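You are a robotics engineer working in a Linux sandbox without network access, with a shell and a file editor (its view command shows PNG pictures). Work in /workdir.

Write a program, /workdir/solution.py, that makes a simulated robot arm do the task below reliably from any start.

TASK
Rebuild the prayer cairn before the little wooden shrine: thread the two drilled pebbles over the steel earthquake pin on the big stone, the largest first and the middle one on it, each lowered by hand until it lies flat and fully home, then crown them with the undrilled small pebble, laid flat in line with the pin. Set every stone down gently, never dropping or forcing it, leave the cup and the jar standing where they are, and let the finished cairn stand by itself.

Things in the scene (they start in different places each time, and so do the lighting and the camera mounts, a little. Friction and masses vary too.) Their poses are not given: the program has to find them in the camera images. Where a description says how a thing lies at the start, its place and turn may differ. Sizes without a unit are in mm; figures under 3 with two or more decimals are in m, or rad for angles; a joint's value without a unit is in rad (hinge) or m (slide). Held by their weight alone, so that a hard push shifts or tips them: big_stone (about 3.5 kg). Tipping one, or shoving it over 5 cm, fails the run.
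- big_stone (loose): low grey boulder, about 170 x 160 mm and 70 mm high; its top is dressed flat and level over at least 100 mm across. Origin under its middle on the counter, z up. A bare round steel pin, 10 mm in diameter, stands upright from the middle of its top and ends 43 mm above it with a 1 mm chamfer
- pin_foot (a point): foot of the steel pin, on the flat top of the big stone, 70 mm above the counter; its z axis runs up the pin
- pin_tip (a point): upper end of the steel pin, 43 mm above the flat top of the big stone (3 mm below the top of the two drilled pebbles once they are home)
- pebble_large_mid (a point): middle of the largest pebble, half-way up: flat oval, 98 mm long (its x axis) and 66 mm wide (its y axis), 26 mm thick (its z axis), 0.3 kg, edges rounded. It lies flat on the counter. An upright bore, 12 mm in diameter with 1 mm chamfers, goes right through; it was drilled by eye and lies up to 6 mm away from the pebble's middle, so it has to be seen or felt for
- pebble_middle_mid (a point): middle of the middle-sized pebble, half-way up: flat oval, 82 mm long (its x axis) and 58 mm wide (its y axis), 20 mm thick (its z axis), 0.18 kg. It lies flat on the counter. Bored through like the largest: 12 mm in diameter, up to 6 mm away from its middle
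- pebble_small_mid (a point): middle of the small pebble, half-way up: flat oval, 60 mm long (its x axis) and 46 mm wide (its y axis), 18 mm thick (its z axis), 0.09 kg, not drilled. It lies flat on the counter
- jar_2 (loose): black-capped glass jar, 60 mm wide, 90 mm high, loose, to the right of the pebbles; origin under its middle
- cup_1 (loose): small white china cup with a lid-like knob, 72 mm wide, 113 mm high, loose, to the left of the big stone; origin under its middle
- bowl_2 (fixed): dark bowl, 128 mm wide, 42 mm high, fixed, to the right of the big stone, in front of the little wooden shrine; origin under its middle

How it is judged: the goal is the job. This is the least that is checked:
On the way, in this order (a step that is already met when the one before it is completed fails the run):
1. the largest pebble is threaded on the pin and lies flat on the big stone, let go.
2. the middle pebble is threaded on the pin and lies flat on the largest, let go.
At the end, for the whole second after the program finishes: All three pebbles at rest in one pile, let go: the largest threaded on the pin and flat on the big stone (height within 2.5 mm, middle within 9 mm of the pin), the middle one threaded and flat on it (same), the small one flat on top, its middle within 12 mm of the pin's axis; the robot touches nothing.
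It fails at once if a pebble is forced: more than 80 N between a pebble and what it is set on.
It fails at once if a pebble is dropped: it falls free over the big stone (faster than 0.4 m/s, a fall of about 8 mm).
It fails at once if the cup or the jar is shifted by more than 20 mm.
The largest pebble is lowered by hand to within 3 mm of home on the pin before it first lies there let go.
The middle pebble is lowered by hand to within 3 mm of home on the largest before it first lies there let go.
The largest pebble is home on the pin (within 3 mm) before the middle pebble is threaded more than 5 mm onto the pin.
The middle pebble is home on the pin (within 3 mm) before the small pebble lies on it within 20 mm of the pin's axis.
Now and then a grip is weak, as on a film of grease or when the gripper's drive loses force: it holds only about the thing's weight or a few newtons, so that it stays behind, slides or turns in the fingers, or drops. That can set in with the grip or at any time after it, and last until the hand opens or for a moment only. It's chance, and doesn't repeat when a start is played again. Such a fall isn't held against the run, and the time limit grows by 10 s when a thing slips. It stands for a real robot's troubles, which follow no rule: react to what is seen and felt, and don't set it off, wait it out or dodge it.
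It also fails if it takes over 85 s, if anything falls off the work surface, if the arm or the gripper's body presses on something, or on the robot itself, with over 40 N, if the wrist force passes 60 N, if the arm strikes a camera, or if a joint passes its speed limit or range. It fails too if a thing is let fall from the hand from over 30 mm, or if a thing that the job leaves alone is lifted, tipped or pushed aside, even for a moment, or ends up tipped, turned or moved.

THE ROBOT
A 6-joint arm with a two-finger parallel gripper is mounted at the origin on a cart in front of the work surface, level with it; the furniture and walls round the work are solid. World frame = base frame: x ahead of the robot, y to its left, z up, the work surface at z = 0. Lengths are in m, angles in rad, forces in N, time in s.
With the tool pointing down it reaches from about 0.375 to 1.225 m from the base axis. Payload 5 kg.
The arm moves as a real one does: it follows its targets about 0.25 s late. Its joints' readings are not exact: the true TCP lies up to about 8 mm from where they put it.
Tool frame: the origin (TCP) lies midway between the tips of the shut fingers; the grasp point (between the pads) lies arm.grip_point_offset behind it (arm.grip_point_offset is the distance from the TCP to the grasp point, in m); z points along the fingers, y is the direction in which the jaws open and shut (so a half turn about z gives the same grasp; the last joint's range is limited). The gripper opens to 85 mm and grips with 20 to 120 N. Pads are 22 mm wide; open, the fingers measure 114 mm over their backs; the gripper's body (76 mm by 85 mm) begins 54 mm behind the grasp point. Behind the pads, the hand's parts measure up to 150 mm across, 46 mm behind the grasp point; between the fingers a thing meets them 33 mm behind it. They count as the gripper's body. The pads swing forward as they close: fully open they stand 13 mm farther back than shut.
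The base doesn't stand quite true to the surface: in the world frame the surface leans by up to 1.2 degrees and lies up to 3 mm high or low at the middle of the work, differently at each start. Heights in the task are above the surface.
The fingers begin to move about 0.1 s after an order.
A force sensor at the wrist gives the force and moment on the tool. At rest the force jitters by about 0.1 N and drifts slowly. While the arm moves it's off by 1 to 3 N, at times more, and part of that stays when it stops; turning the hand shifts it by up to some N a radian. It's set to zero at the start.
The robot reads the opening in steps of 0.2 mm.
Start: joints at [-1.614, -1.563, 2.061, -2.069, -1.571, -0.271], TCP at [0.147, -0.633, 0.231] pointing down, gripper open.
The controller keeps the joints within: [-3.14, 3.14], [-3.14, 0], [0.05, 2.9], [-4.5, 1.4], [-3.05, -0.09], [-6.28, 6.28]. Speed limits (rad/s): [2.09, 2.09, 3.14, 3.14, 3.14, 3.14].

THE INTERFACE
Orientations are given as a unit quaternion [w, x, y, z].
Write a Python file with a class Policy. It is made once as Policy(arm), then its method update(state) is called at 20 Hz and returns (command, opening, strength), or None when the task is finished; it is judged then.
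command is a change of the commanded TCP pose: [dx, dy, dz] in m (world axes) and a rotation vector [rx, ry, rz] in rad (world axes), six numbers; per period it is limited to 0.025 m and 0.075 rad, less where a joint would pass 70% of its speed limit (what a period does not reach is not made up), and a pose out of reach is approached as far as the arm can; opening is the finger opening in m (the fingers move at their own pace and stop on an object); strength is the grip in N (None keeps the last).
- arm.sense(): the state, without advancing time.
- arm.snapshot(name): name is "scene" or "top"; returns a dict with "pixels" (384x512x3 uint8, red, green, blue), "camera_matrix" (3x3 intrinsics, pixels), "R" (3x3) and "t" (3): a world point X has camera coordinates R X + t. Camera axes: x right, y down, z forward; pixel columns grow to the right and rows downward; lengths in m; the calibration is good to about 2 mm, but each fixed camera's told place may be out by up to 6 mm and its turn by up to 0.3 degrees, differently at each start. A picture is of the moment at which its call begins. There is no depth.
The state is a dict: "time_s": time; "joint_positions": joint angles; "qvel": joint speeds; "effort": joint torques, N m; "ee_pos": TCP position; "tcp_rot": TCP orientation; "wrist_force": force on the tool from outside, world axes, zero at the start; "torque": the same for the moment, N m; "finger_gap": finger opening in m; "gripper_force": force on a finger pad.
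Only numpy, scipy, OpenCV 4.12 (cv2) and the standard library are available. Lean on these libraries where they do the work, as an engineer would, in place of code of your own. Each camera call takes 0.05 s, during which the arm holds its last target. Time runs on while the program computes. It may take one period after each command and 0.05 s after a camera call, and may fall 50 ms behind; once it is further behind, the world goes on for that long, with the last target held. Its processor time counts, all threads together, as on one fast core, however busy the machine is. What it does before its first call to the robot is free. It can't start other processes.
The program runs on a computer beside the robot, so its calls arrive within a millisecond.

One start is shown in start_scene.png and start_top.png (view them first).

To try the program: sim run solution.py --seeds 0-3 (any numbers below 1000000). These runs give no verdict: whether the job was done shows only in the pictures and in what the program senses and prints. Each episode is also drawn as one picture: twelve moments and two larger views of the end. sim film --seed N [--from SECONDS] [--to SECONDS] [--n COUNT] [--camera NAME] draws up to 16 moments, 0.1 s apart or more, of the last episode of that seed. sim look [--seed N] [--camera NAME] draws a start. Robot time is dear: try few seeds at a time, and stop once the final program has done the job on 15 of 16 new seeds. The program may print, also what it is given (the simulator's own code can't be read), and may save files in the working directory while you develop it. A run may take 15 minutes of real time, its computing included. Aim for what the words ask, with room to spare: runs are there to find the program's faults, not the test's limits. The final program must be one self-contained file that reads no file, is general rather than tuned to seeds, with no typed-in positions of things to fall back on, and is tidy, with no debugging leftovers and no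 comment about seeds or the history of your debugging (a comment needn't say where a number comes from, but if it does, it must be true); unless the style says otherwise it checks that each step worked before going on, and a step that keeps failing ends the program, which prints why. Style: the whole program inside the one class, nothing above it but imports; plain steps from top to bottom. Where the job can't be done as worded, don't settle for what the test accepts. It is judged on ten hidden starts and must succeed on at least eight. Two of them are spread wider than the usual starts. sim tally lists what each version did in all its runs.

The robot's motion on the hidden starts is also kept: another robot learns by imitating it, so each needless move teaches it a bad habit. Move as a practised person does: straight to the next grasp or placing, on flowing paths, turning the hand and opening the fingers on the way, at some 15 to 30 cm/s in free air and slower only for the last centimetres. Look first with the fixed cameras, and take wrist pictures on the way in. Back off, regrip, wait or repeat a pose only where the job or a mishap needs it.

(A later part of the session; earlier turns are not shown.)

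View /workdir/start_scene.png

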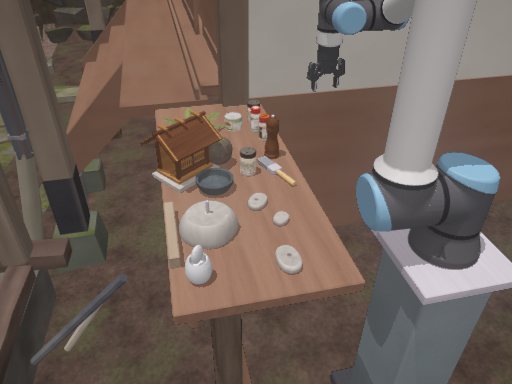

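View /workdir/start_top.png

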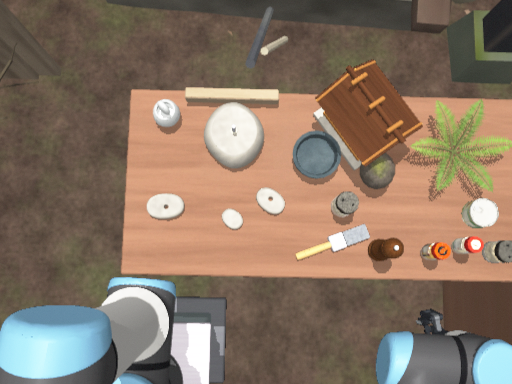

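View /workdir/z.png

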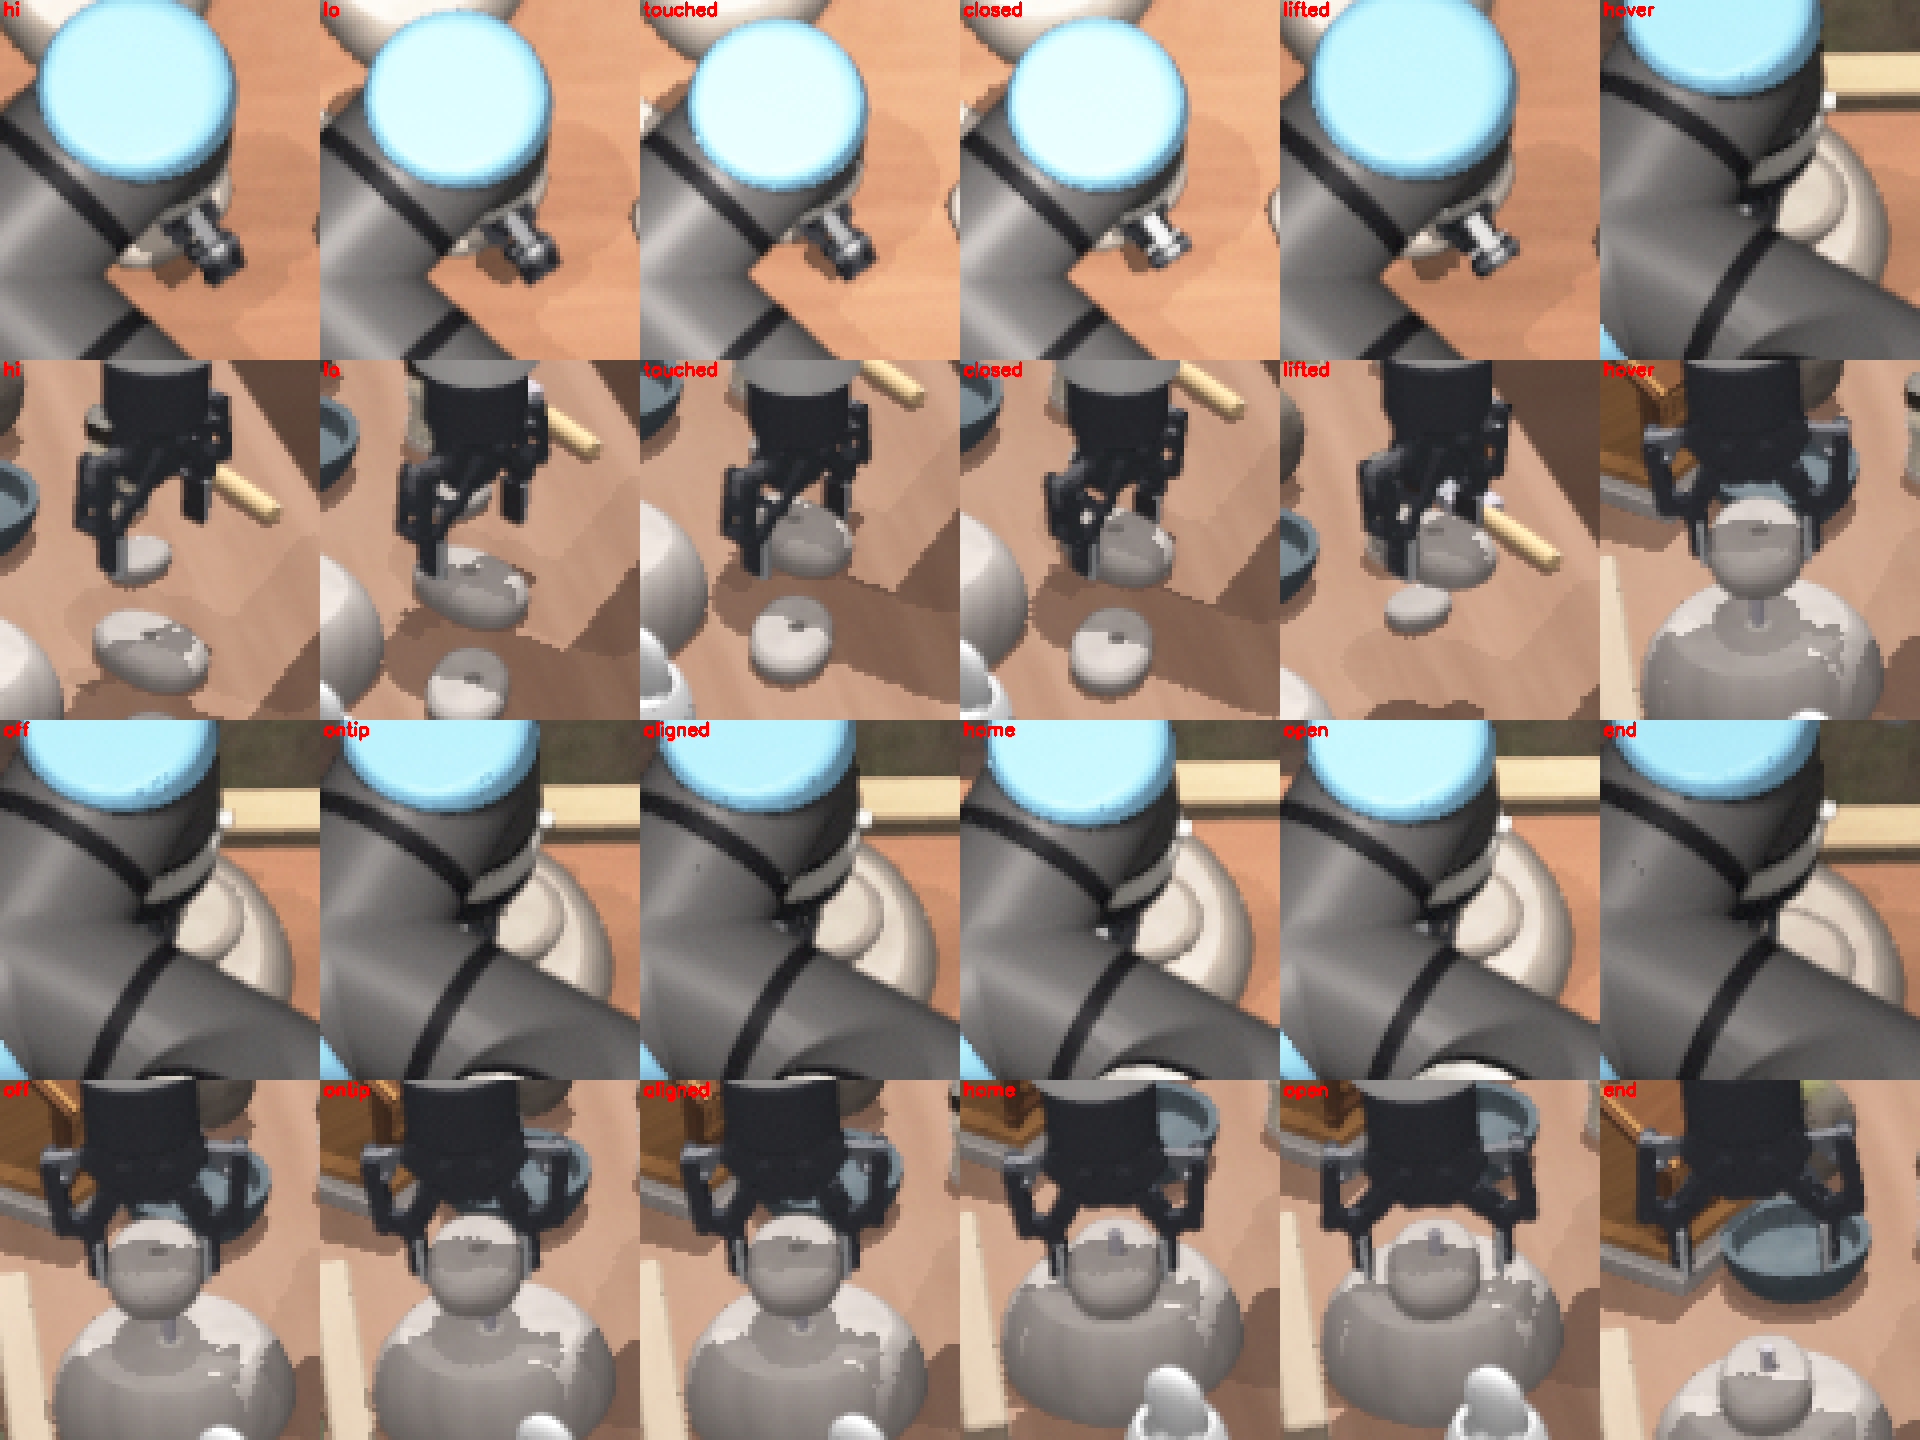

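```bash
cd /workdir; cat > v4.py <<'E'
from per import *
from ld import load
np.set_printoptions(precision=1,suppress=True,linewidth=200)
L,P=load('d/e1.pkl'); P=P[2:]
def cap(c,p):
    uv=np.round(project(c,p)); H=45
    x=cv2.resize(cv2.getRectSubPix(c['pixels'],(2*H+1,)*2,uv),None,fx=3,fy=3).astype(np.float32)
    m=((x[...,2]-x[...,0]>.10*x[...,2]+8)&(x[...,2]>90)).astype(np.uint8)
    K=[cv2.convexHull(k) for k in cv2.findContours(m,cv2.RETR_EXTERNAL,1)[0] if cv2.contourArea(k)>500]
    M=[cv2.moments(k) for k in K]; C=np.array([[m['m10']/m['m00'],m['m01']/m['m00']] for m in M]); C=(C-1)/3-H
    i=np.linalg.norm(C,axis=1).argmin(); x=x.astype(np.uint8)[...,::-1].copy(); cv2.polylines(x,[K[i]],1,(0,0,255))
    return uv+C[i],x,oval(cast(c,(K[i][:,0]-1)/3-H+uv,p[2]))
ims=[]
for (tag,_,s1,t),(_,_,s2,s) in zip(P[::2],P[1::2]):
    p=s1['ee_pos']+.33*UP
    a,i1,o=cap(t,p);b,i2,o2=cap(s,p); X=tri(t,a,s,b); ims.append(np.vstack([i1,i2]))
    print(tag,s1['ee_pos']*1e3,(X-s1['ee_pos'])*1e3,(cast(t,a,X[2])-X)*1e3,np.array(o[1:3])*1e3,np.array(o2[1:3])*1e3)
    if tag in('hover','off','ontip','aligned','home','open'): pass
cv2.imwrite('z.png',np.hstack([ims[i] for i in (0,1,2,4,5,9,11)]))
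E
python3 v4.py
```

View /workdir/z.png

```text
hi [ 480.5 -214.9  100.3] [ -0.6  -2.3 325.2] [-4.5  1.5  0. ] [93.2 88.7] [150.1  81.9]
lo [ 480.5 -214.8   40.3] [ -1.1  -1.9 325.6] [-4.3  1.5 -0. ] [93.2 88.9] [140.   82.7]
touched [ 480.6 -214.8   -8.6] [ -1.5  -1.7 326. ] [-4.2  1.5  0. ] [93.7 88.9] [134.9  82.3]
closed [ 481.1 -215.4    2.6] [ -1.8  -1.4 326. ] [-4.3  1.5  0. ] [93.6 89. ] [136.2  82.5]
lifted [ 480.4 -214.7  139.5] [ -0.3  -2.6 325.3] [-4.5  1.5  0. ] [93.  88.5] [156.9  81.5]
hover [ 646.9 -174.9  125.4] [  1.   -4.4 322.6] [-4.8  1.   0. ] [94.3 87.5] [152.1  82. ]
off [ 656.6 -171.3  125.3] [  1.1  -4.4 322.5] [-4.8  1.   0. ] [94.5 87.5] [151.1  82.1]
ontip [ 657.  -171.3  117.7] [  1.1  -4.2 322.4] [-4.9  1.   0. ] [94.5 87.9] [150.1  81.3]
aligned [ 652.2 -168.2  119.4] [  1.2  -4.2 322.3] [-4.8  1.   0. ] [94.7 87.7] [149.9  81.9]
home [ 652.5 -168.4   75.1] [  0.3  -4.  322.7] [-4.7  1.1 -0. ] [94.5 88.1] [144.1  82.2]
open [ 652.4 -168.3   75. ] [  0.5  -4.1 322.6] [-4.8  1.1  0. ] [94.4 88.2] [144.4  82.3]
end [ 652.4 -168.3  174.4] [  1.3  -4.4 322.8] [-4.9  1.   0. ] [94.7 87.3] [163.1  81.3]
```

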